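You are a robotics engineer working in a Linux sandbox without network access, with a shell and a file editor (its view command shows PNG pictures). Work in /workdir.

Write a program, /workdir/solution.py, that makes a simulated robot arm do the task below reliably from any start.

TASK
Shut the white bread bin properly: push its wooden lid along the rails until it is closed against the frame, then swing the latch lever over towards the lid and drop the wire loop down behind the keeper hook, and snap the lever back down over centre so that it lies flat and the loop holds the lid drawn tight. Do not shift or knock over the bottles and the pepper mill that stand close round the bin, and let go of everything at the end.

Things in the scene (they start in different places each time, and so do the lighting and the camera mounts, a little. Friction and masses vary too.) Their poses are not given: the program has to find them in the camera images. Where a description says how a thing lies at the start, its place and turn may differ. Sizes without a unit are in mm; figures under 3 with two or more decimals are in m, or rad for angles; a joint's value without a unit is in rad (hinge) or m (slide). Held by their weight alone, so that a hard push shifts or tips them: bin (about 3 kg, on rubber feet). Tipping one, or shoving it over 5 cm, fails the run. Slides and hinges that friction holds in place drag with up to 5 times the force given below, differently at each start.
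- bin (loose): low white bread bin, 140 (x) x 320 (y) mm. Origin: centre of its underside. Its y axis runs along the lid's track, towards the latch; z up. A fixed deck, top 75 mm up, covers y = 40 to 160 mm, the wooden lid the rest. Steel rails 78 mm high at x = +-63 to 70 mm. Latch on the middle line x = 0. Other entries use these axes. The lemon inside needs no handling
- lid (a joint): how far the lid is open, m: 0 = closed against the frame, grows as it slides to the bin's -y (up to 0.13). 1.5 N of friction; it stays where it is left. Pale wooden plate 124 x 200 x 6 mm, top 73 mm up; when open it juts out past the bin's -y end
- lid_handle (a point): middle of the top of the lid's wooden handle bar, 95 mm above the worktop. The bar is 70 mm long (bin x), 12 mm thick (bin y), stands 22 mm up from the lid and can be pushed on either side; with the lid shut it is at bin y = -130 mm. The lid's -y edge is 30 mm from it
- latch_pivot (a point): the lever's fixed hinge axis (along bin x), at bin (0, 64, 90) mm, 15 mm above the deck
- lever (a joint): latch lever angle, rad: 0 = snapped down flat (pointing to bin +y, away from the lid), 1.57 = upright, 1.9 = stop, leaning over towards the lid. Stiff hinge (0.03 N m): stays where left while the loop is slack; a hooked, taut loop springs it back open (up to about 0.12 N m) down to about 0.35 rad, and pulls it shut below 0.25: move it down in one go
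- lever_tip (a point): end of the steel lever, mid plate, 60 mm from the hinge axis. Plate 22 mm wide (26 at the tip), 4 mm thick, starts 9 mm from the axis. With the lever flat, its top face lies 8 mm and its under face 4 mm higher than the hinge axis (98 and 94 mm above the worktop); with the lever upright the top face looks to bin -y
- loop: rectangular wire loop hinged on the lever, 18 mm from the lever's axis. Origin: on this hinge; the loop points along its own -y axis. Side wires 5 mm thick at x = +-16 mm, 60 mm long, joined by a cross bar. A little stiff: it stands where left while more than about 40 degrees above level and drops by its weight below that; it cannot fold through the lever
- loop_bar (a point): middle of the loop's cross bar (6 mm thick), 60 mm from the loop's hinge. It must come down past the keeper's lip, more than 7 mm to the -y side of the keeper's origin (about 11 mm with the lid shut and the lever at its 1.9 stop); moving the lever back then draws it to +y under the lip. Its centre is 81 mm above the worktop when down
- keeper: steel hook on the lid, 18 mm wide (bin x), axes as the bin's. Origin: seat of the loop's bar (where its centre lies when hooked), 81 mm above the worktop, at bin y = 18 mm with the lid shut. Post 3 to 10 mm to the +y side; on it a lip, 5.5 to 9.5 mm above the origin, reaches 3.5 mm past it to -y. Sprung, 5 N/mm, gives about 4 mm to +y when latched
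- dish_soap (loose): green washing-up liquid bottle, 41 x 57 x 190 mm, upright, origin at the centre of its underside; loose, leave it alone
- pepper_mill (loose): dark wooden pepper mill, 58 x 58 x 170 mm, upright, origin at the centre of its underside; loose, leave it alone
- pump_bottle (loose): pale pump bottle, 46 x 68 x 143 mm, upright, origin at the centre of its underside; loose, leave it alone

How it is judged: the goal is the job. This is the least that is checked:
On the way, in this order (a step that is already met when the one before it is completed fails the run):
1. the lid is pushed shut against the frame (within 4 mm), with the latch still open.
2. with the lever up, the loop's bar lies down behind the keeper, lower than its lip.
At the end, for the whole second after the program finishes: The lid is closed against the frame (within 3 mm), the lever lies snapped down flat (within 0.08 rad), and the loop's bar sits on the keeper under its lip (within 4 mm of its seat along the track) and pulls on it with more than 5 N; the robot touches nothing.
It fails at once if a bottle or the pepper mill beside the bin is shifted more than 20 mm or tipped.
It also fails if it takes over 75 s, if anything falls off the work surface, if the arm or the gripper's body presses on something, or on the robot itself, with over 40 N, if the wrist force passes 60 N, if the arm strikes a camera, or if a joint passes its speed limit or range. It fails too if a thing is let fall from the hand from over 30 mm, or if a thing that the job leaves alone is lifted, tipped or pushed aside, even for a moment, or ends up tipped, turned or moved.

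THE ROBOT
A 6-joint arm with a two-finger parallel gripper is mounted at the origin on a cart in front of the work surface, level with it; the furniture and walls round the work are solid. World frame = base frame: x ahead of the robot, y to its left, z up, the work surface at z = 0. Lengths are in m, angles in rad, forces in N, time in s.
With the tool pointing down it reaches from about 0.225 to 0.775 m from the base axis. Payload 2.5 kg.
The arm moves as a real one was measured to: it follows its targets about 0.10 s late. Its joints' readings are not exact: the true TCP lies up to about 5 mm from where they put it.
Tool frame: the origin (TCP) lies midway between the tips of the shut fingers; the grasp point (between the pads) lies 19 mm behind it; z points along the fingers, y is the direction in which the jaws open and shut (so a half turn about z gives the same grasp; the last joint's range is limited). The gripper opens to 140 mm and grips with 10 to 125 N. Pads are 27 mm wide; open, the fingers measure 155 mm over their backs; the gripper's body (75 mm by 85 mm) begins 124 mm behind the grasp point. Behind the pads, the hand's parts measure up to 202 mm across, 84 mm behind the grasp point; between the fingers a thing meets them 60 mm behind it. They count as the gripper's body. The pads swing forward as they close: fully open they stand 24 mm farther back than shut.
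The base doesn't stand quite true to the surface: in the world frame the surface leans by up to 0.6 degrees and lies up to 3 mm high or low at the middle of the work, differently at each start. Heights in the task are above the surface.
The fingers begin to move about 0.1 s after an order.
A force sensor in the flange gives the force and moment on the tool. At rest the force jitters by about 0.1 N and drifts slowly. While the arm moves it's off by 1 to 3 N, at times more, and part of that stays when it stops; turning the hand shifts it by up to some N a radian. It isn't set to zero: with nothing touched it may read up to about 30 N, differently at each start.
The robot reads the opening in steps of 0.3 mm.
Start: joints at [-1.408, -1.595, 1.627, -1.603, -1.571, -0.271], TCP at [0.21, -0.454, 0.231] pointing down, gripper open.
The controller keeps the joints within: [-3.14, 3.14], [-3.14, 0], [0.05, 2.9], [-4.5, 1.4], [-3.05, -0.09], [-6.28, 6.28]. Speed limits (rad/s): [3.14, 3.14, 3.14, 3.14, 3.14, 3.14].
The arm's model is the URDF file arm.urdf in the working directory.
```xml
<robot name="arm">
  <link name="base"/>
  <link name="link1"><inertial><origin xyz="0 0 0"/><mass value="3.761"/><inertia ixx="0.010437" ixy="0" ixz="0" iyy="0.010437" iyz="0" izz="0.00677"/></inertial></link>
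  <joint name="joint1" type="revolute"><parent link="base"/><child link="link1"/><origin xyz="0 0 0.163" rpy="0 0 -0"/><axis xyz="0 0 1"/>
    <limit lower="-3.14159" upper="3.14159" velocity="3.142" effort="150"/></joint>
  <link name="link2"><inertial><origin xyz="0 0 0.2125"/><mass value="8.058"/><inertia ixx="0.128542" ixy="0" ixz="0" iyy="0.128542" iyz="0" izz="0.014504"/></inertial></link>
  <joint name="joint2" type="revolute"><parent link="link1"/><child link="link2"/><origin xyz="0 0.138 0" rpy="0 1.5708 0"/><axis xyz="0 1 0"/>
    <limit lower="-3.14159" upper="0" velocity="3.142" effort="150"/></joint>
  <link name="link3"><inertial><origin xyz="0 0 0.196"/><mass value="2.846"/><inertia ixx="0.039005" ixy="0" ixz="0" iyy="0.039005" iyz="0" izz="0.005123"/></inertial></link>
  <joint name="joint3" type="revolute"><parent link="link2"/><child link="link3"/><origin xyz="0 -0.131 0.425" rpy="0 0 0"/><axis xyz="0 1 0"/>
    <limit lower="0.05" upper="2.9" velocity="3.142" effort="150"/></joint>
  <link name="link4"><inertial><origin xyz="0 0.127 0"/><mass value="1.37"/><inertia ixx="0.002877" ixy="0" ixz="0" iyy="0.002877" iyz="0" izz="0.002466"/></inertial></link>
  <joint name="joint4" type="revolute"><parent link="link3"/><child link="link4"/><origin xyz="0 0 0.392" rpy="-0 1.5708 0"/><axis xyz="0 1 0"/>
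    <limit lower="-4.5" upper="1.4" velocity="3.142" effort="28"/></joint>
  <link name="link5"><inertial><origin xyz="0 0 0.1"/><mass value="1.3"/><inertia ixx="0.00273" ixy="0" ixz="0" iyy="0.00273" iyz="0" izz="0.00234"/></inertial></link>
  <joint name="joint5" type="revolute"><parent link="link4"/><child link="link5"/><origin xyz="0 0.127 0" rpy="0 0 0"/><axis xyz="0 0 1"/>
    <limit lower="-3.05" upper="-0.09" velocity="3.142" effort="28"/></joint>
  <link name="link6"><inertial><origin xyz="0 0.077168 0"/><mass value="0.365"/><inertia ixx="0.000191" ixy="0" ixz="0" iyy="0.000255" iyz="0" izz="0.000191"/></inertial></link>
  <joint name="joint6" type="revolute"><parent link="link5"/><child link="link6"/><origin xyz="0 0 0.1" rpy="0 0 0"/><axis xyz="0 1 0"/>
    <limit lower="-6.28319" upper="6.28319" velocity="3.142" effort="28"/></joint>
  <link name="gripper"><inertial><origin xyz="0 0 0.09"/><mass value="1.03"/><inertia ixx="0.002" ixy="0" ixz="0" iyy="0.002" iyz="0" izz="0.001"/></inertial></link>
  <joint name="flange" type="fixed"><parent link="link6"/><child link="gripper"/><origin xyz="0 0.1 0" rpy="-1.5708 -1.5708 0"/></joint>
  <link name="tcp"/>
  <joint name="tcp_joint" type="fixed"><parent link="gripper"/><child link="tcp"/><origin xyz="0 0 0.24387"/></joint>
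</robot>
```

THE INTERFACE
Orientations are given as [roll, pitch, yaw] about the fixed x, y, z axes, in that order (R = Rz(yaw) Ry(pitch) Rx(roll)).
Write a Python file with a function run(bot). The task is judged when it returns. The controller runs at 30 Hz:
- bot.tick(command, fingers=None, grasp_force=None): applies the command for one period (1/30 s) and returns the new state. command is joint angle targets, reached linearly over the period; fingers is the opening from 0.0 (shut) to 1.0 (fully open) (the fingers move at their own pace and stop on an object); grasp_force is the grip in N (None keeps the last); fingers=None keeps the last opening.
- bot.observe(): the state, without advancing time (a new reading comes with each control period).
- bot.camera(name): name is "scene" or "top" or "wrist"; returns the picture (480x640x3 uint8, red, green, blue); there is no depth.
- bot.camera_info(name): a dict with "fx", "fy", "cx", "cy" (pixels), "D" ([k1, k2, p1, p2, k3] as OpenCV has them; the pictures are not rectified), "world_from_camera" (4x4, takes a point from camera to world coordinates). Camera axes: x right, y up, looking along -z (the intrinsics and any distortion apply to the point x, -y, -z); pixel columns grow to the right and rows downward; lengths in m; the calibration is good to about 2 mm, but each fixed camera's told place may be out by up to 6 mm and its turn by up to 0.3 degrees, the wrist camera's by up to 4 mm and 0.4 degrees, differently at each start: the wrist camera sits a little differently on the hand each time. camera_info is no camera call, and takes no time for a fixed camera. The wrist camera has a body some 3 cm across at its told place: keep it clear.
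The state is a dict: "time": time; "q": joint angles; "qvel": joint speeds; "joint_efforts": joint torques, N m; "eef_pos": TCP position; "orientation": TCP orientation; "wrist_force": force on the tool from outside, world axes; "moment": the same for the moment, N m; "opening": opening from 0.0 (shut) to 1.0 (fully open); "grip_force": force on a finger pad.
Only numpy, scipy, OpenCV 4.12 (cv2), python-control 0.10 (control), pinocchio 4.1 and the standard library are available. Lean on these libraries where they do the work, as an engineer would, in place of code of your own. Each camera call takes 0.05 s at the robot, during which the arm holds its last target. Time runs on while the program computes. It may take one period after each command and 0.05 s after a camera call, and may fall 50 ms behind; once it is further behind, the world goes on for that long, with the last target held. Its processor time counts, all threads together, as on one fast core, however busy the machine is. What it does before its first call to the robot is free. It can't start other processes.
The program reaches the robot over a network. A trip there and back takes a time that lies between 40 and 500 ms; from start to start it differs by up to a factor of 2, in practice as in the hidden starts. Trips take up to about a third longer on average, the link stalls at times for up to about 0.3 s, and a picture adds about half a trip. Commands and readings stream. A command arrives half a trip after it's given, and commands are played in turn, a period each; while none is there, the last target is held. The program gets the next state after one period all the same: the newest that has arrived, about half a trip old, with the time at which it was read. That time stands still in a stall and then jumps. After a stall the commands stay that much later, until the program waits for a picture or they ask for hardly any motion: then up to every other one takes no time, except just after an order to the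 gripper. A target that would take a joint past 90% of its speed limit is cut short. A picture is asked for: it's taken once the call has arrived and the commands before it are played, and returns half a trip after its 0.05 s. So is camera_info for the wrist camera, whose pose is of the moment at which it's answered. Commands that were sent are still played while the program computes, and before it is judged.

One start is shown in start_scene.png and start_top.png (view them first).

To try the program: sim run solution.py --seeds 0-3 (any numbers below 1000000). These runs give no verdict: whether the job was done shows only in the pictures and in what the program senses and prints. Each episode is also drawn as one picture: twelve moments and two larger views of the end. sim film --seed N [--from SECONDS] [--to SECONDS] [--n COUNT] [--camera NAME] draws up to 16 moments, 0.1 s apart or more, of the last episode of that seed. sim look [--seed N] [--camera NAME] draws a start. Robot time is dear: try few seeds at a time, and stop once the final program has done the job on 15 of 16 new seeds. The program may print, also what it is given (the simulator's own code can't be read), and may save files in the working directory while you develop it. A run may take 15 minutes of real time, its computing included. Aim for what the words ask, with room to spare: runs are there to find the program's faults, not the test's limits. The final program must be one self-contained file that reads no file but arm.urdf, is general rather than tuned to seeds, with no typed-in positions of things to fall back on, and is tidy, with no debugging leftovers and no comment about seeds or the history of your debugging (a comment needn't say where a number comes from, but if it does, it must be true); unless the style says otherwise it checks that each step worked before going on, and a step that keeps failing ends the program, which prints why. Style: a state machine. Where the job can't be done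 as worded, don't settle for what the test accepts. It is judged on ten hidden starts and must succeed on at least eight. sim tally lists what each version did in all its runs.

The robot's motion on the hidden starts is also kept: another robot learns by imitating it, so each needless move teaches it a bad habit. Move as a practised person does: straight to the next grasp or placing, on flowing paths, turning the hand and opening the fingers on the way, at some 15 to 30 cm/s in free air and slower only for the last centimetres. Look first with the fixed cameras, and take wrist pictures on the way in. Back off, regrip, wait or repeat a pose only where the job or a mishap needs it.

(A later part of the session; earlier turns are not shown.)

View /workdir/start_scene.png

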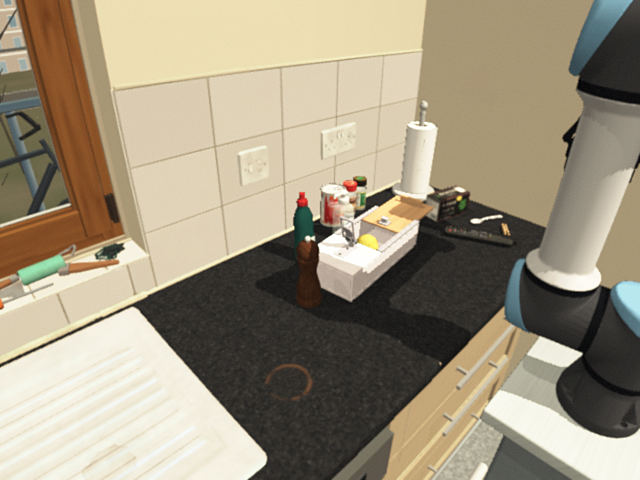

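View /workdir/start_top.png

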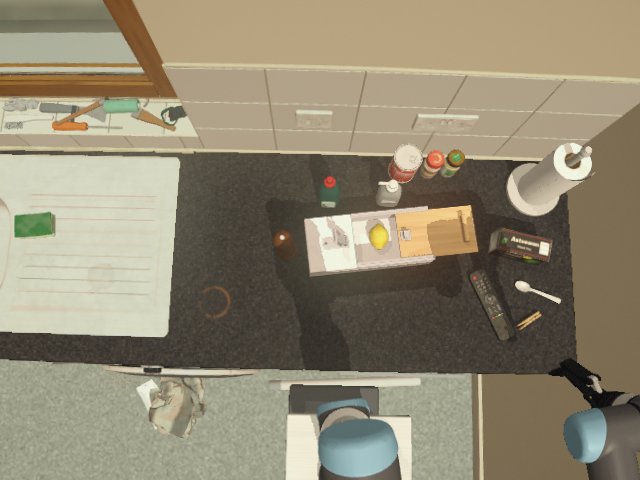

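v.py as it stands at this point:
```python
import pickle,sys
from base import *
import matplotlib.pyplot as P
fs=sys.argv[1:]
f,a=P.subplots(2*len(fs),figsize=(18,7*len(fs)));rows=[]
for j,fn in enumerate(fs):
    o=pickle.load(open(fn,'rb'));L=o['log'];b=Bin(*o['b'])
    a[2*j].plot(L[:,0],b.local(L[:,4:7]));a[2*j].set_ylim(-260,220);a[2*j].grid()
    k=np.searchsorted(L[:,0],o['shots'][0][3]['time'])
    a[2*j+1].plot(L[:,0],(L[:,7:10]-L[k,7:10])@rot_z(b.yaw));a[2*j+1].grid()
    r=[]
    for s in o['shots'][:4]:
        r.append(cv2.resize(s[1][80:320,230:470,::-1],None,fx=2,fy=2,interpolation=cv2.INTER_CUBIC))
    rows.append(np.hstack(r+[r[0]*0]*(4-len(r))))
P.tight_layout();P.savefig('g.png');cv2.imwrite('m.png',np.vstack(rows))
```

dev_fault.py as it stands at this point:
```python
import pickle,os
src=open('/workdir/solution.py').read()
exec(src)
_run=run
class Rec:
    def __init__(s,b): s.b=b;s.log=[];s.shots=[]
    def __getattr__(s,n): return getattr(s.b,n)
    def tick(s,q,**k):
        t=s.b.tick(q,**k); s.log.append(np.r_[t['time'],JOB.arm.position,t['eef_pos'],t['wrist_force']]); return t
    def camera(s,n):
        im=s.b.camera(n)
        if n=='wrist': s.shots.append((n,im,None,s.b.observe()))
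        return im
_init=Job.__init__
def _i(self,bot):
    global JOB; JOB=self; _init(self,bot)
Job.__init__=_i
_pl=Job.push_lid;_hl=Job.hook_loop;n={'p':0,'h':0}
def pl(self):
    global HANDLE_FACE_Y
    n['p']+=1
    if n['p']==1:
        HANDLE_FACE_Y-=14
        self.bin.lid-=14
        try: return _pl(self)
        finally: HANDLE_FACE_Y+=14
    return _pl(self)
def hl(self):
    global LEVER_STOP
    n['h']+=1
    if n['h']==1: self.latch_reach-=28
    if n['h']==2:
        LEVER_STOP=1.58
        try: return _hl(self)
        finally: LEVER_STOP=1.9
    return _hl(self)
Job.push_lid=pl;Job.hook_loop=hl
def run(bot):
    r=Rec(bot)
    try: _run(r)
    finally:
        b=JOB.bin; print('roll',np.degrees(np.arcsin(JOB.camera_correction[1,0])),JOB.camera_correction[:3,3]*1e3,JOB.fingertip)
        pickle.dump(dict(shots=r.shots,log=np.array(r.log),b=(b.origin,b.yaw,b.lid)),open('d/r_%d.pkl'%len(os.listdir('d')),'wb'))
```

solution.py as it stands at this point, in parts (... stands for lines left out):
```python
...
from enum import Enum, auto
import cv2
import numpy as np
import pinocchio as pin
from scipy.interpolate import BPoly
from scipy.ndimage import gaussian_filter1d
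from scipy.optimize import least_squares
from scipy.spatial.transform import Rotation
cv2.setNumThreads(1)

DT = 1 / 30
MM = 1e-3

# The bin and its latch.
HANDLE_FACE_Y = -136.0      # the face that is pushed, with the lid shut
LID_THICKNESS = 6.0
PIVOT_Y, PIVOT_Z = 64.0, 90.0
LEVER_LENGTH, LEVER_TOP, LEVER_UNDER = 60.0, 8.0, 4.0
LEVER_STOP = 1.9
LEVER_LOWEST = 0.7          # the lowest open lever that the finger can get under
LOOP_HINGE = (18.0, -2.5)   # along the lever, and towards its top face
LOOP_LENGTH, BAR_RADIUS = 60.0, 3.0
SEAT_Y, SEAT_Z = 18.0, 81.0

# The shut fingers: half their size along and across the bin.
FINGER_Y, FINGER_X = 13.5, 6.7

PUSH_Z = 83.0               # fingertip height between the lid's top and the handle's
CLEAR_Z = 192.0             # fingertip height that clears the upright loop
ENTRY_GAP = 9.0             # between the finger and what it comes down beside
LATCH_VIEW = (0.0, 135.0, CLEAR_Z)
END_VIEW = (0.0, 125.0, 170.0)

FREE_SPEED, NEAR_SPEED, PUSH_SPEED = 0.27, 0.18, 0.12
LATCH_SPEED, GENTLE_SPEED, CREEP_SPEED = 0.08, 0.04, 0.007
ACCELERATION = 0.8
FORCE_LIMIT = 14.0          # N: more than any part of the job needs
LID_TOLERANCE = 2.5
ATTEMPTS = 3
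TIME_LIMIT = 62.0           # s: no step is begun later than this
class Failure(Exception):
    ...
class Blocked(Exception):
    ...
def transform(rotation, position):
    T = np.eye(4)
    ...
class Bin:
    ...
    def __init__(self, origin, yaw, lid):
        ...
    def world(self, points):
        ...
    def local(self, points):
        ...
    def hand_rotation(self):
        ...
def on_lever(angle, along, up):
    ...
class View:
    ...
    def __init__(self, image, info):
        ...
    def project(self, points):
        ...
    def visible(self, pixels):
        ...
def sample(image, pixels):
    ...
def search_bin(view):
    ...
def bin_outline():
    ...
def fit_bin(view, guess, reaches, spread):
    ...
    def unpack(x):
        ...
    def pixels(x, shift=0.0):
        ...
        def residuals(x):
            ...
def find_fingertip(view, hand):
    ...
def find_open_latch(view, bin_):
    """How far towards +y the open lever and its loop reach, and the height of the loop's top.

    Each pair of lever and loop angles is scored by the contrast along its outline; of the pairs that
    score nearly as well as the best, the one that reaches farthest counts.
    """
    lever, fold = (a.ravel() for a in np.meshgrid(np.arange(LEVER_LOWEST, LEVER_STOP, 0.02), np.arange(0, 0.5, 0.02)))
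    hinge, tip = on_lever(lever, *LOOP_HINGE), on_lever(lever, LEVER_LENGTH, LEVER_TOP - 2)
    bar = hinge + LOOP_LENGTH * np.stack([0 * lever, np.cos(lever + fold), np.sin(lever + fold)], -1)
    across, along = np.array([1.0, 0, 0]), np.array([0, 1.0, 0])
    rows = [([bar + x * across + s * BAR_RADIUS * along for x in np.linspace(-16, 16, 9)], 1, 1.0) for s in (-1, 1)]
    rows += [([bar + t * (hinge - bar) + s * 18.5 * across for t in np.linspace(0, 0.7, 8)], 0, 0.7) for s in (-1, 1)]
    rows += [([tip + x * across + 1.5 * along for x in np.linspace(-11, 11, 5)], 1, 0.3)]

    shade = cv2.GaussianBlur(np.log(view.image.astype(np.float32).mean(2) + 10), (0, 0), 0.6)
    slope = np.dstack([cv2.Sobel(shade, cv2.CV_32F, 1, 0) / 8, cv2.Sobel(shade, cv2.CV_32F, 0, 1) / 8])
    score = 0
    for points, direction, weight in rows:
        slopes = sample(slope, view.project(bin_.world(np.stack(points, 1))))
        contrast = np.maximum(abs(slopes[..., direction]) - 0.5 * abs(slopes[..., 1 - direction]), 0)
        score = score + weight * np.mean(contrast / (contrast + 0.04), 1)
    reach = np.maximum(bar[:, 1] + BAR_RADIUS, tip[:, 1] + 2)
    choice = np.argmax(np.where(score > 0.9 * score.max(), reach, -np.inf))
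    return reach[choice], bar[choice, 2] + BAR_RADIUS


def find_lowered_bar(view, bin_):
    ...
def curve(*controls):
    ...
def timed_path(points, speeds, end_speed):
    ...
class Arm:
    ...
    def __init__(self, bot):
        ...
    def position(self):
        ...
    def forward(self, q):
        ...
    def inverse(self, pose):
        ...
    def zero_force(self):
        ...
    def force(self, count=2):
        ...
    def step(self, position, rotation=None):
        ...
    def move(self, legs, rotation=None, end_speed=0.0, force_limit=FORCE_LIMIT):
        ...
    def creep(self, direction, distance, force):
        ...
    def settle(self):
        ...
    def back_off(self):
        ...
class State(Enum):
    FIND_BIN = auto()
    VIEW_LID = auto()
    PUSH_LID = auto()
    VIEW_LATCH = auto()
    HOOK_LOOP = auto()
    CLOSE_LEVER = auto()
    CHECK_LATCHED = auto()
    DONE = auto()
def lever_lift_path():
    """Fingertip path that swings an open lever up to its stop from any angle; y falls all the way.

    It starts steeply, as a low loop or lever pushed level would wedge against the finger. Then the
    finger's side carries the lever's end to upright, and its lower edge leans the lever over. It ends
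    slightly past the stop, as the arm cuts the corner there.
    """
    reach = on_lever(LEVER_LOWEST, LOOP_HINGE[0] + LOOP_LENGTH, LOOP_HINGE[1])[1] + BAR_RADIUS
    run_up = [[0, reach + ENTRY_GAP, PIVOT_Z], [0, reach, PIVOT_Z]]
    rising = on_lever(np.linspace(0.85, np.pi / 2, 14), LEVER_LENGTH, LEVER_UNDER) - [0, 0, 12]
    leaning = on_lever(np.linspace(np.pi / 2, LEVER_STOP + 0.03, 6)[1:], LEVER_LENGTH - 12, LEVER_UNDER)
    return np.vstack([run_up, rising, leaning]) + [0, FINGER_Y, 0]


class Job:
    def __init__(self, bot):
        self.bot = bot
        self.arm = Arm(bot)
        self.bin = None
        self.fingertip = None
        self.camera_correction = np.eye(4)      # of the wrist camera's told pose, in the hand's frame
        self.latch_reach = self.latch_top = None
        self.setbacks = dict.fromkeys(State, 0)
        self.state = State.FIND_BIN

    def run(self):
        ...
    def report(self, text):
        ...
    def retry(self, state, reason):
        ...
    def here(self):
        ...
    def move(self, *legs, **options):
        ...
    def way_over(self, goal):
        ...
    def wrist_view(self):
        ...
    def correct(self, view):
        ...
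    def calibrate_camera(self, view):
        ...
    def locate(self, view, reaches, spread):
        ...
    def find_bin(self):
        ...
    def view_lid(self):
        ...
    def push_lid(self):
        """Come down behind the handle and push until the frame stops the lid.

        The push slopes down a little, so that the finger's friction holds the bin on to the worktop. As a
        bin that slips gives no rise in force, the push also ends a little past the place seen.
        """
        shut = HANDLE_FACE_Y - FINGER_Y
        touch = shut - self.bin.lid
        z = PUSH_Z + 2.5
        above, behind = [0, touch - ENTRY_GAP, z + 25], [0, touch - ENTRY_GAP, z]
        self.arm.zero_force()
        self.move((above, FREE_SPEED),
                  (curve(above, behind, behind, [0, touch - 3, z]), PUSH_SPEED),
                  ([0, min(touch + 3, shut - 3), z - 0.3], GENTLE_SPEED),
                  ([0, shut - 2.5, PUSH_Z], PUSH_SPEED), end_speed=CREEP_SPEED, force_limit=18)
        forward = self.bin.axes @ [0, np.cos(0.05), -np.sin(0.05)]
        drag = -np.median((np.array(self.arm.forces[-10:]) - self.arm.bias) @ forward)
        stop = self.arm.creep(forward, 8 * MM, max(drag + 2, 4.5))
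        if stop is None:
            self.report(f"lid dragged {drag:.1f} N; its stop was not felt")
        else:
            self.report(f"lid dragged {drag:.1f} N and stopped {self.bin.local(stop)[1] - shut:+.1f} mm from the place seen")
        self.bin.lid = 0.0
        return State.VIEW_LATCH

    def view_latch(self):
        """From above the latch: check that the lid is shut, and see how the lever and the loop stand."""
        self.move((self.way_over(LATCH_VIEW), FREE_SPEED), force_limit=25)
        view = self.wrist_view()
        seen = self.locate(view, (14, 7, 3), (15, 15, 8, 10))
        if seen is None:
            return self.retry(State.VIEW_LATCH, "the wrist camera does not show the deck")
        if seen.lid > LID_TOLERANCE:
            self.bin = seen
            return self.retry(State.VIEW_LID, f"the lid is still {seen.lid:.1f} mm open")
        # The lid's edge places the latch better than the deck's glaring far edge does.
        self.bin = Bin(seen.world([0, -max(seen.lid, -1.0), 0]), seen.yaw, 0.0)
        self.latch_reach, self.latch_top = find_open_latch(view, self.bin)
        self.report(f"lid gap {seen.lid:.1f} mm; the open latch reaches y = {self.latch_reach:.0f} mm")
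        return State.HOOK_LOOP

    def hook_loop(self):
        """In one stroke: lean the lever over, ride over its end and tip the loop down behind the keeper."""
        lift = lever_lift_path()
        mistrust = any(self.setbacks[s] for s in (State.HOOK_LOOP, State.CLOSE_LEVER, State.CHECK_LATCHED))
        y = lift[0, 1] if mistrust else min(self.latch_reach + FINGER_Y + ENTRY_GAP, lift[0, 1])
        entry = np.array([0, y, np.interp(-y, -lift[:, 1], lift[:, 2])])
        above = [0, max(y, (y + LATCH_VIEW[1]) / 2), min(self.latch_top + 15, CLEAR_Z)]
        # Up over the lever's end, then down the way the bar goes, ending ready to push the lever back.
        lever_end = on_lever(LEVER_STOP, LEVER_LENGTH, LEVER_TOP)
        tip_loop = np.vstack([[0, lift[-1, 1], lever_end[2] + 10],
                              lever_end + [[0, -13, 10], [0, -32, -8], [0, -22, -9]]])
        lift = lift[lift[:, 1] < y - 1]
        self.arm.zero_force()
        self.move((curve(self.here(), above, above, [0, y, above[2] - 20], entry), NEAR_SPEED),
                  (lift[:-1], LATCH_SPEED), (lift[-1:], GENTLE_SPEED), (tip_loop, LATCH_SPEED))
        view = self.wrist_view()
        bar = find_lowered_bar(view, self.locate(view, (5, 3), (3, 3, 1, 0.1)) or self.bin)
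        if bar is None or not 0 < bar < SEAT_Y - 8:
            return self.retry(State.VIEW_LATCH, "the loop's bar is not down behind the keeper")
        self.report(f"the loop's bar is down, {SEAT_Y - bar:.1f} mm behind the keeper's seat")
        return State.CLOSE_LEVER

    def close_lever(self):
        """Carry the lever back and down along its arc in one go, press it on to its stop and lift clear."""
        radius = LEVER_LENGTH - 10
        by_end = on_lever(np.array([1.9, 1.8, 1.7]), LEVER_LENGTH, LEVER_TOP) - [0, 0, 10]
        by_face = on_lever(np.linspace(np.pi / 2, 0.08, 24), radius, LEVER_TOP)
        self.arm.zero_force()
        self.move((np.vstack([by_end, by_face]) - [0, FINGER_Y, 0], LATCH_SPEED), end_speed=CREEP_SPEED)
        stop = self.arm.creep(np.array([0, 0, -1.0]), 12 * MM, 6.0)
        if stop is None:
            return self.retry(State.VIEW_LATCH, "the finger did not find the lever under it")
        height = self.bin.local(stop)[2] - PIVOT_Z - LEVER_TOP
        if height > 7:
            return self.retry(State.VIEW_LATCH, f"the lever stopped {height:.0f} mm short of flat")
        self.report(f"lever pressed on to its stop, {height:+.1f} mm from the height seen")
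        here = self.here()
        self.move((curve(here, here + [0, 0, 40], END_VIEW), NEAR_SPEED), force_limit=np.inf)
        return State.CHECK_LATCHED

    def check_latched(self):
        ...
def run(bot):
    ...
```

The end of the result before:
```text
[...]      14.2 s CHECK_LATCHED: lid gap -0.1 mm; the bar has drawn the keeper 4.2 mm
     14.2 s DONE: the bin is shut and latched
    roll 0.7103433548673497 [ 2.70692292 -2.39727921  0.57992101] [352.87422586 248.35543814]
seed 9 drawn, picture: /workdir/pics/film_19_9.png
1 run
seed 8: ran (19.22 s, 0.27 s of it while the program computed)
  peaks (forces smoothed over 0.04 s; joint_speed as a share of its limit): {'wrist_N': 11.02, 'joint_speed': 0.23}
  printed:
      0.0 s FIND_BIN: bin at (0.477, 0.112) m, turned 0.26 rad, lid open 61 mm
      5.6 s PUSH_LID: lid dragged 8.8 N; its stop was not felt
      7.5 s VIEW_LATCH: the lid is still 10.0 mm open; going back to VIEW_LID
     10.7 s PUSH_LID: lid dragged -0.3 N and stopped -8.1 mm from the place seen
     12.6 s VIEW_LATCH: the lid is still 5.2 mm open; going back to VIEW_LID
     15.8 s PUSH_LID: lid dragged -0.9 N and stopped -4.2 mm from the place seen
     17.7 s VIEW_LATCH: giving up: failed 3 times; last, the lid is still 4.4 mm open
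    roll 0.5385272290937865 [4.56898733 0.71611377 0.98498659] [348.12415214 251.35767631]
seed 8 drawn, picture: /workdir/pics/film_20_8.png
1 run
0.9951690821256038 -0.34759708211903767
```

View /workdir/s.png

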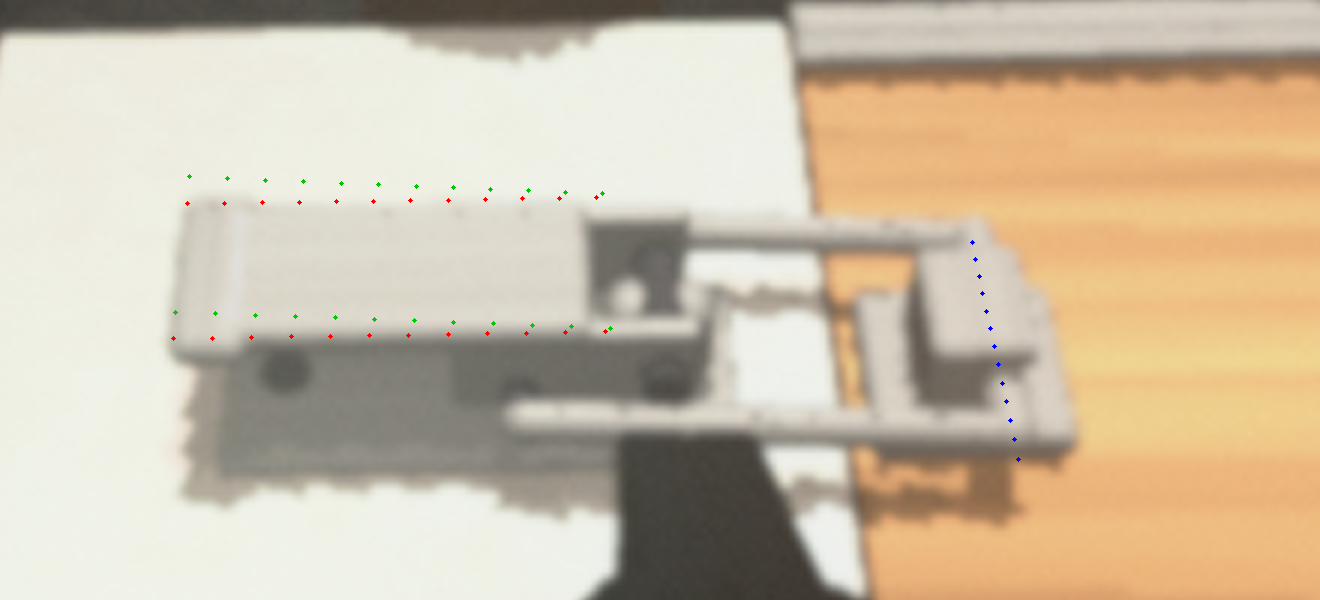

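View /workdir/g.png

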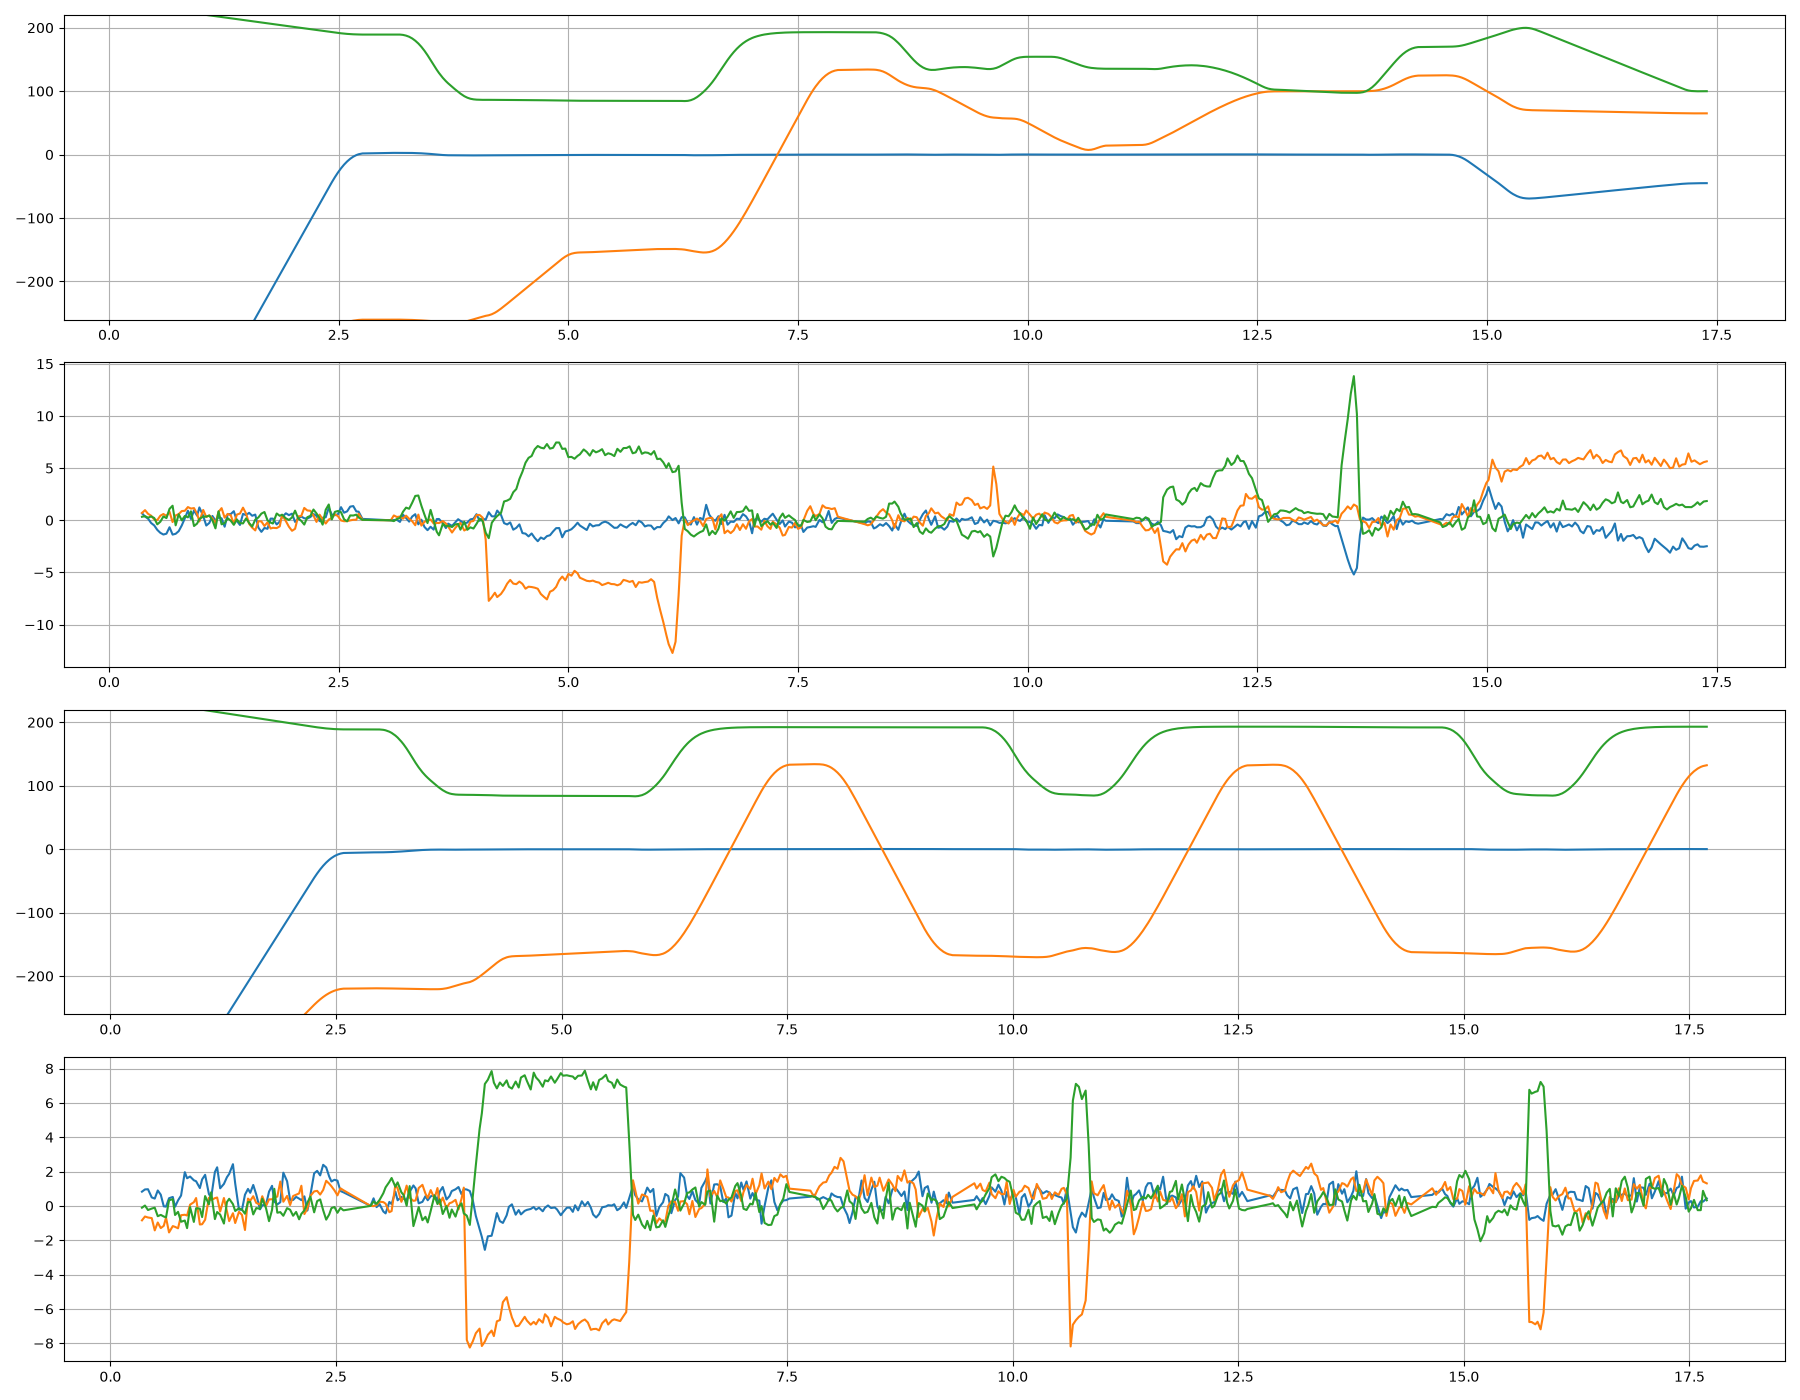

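```bash
cd /workdir; python3 - <<'E'
s=open('solution.py').read()
def rep(a,b):
    global s
    assert s.count(a)==1,a
    s=s.replace(a,b)
rep("LEVER_STOP + 0.03","LEVER_STOP")
rep(''' It ends
    slightly past the stop, as the arm cuts the corner there.
''','\n')
rep("SEAT_Y - 8","SEAT_Y - 7")
rep('''        drag = -np.median((np.array(self.arm.forces[-10:]) - self.arm.bias) @ forward)
''','''        drag = -np.median((np.array(self.arm.forces[-10:]) - self.arm.bias) @ forward)
        if self.bin.lid < 25:       # too short a push to have felt the drag
            drag = LID_DRAG_MOST
''')
rep("LID_THICKNESS = 6.0\n","LID_THICKNESS = 6.0\nLID_DRAG_MOST = 8.0         # N\n")
rep('''        if stop is None:
            self.report(f"lid dragged {drag:.1f} N; its stop was not felt")
        else:
            self.report(f"lid dragged {drag:.1f} N and stopped {self.bin.local(stop)[1] - shut:+.1f} mm from the place seen")
''','''        self.report("the frame was not felt" if stop is None else
                    f"the lid met the frame {self.bin.local(stop)[1] - shut:+.1f} mm from the place seen")
''')
open('solution.py','w').write(s)
E
mv d/r_* old/; touch d/x4 d/x5; sim run dev_fault.py --seeds 8;  python3 v.py d/r_*.pkl
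```

View /workdir/g.png

```text
seed 8: stopped at 14.48 s: the force at the wrist passed 60 N (14.48 s, 0.27 s of it while the program computed)
  peaks (forces smoothed over 0.04 s; joint_speed as a share of its limit): {'wrist_N': 67.86, 'joint_speed': 0.23}
  printed:
      0.0 s FIND_BIN: bin at (0.477, 0.112) m, turned 0.26 rad, lid open 61 mm
      5.6 s PUSH_LID: the frame was not felt
      7.5 s VIEW_LATCH: the lid is still 10.0 mm open; going back to VIEW_LID
     11.7 s PUSH_LID: the lid met the frame +1.6 mm from the place seen
     13.6 s VIEW_LATCH: lid gap 0.6 mm; the open latch reaches y = 107 mm
    roll 0.5385272290937865 [4.56898733 0.71611377 0.98498659] [348.12415214 251.35767631]
seed 8 drawn, picture: /workdir/pics/film_21_8.png
1 run
```

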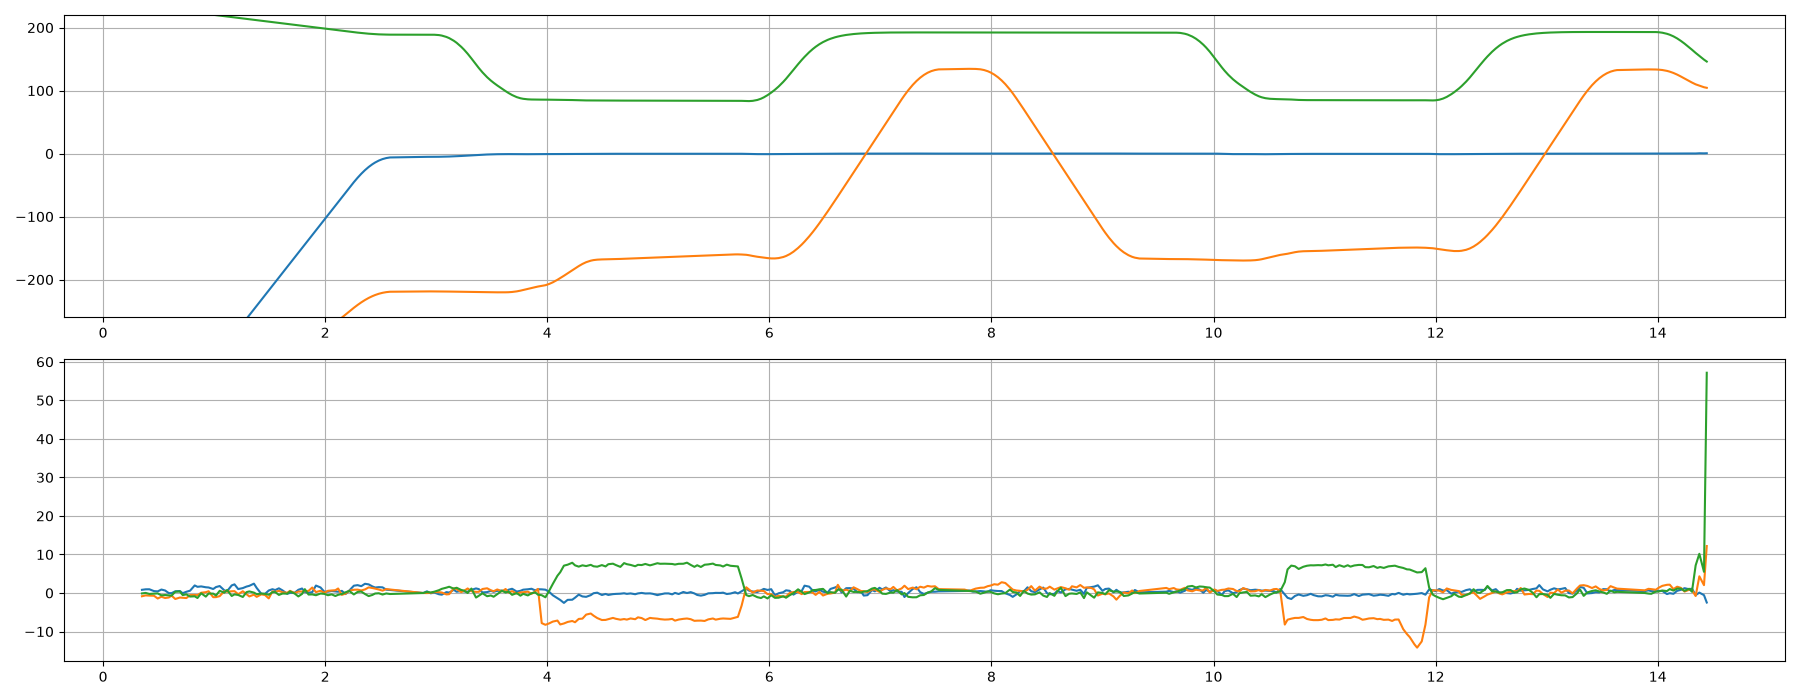

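```bash
cd /workdir; python3 - <<'E'
s=open('solution.py').read()
def rep(a,b):
    global s
    assert s.count(a)==1,a
    s=s.replace(a,b)
rep("LATCH_VIEW = (0.0, 135.0,","LATCH_VIEW = (0.0, 140.0,")
rep('''        above = [0, max(y, (y + LATCH_VIEW[1]) / 2), min(self.latch_top + 15, CLEAR_Z)]
''','''        # Down beyond the reach of a low lever, whatever was seen, and then in from the side.
        corner = np.array([0, max(y, LATCH_VIEW[1]), entry[2]])
        way_in = curve(self.here(), [0, corner[1], CLEAR_Z - 20], corner, corner, entry)
''')
rep('''        self.move((curve(self.here(), above, above, [0, y, above[2] - 20], entry), NEAR_SPEED),
''','''        self.move((way_in[:20], NEAR_SPEED), (way_in[20:], PUSH_SPEED),
''')
rep("self.latch_reach, self.latch_top = find","self.latch_reach = find")
rep("self.latch_reach = self.latch_top = None","self.latch_reach = None")
rep('''    choice = np.argmax(np.where(score > 0.9 * score.max(), reach, -np.inf))
    return reach[choice], bar[choice, 2] + BAR_RADIUS
''','''    return reach[score >= 0.9 * score.max()].max()
''')
rep("its loop reach, and the height of the loop's top.","its loop reach.")
open('solution.py','w').write(s)
E
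mv d/r_* old/; touch d/x6; sed -i 's/if n\[.p.\]==1:/if False:/' dev_fault.py; sed "s/if n\['h'\]==2:/if n['h']==1:/; s/if n\['h'\]==1: self.latch_reach-=28/pass/" dev_fault.py > dev_fault2.py; sed -i "s/if n\['h'\]==2:/if False:/; s/reach-=28/reach=80/" dev_fault.py; sim run dev_fault.py --seeds 7; sim run dev_fault2.py --seeds 8;  python3 v.py d/r_*.pkl
```

View /workdir/g.png

View /workdir/m.png

```text
seed 7: ran (20.57 s, 0.35 s of it while the program computed)
  peaks (forces smoothed over 0.04 s; joint_speed as a share of its limit): {'wrist_N': 11.12, 'joint_speed': 0.33}
  printed:
      0.0 s FIND_BIN: bin at (0.626, 0.160) m, turned -0.25 rad, lid open 94 mm
      5.5 s PUSH_LID: the lid met the frame -0.6 mm from the place seen
      7.4 s VIEW_LATCH: lid gap 0.7 mm; the open latch reaches y = 119 mm
     10.4 s HOOK_LOOP: the loop's bar is not down behind the keeper; going back to VIEW_LATCH
     11.9 s VIEW_LATCH: lid gap 0.7 mm; the open latch reaches y = 65 mm
     15.8 s HOOK_LOOP: the loop's bar is down, 9.8 mm behind the keeper's seat
     18.2 s CLOSE_LEVER: lever pressed on to its stop, +0.8 mm from the height seen
     19.0 s CHECK_LATCHED: lid gap 0.8 mm; the bar has drawn the keeper 3.2 mm
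     19.0 s DONE: the bin is shut and latched
    roll 0.974161636633199 [3.61967838 0.47201866 0.78108661] [348.37918029 249.85249503]
seed 7 drawn, picture: /workdir/pics/film_22_7.png
1 run
seed 8: ran (20.65 s, 0.26 s of it while the program computed)
  peaks (forces smoothed over 0.04 s; joint_speed as a share of its limit): {'wrist_N': 17.2, 'joint_speed': 0.23}
  printed:
      0.0 s FIND_BIN: bin at (0.477, 0.112) m, turned 0.26 rad, lid open 61 mm
      5.3 s PUSH_LID: the lid met the frame +0.7 mm from the place seen
      7.3 s VIEW_LATCH: lid gap 0.2 mm; the open latch reaches y = 107 mm
     10.5 s HOOK_LOOP: the loop's bar is not down behind the keeper; going back to VIEW_LATCH
     11.9 s VIEW_LATCH: lid gap 0.1 mm; the open latch reaches y = 74 mm
     15.8 s HOOK_LOOP: the loop's bar is down, 10.0 mm behind the keeper's seat
     18.3 s CLOSE_LEVER: lever pressed on to its stop, -0.3 mm from the height seen
     19.1 s CHECK_LATCHED: lid gap 0.6 mm; the bar has drawn the keeper 4.0 mm
     19.1 s DONE: the bin is shut and latched
    roll 0.5385272290937865 [4.56898733 0.71611377 0.98498659] [348.12415214 251.35767631]
seed 8 drawn, picture: /workdir/pics/film_23_8.png
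1 run
```

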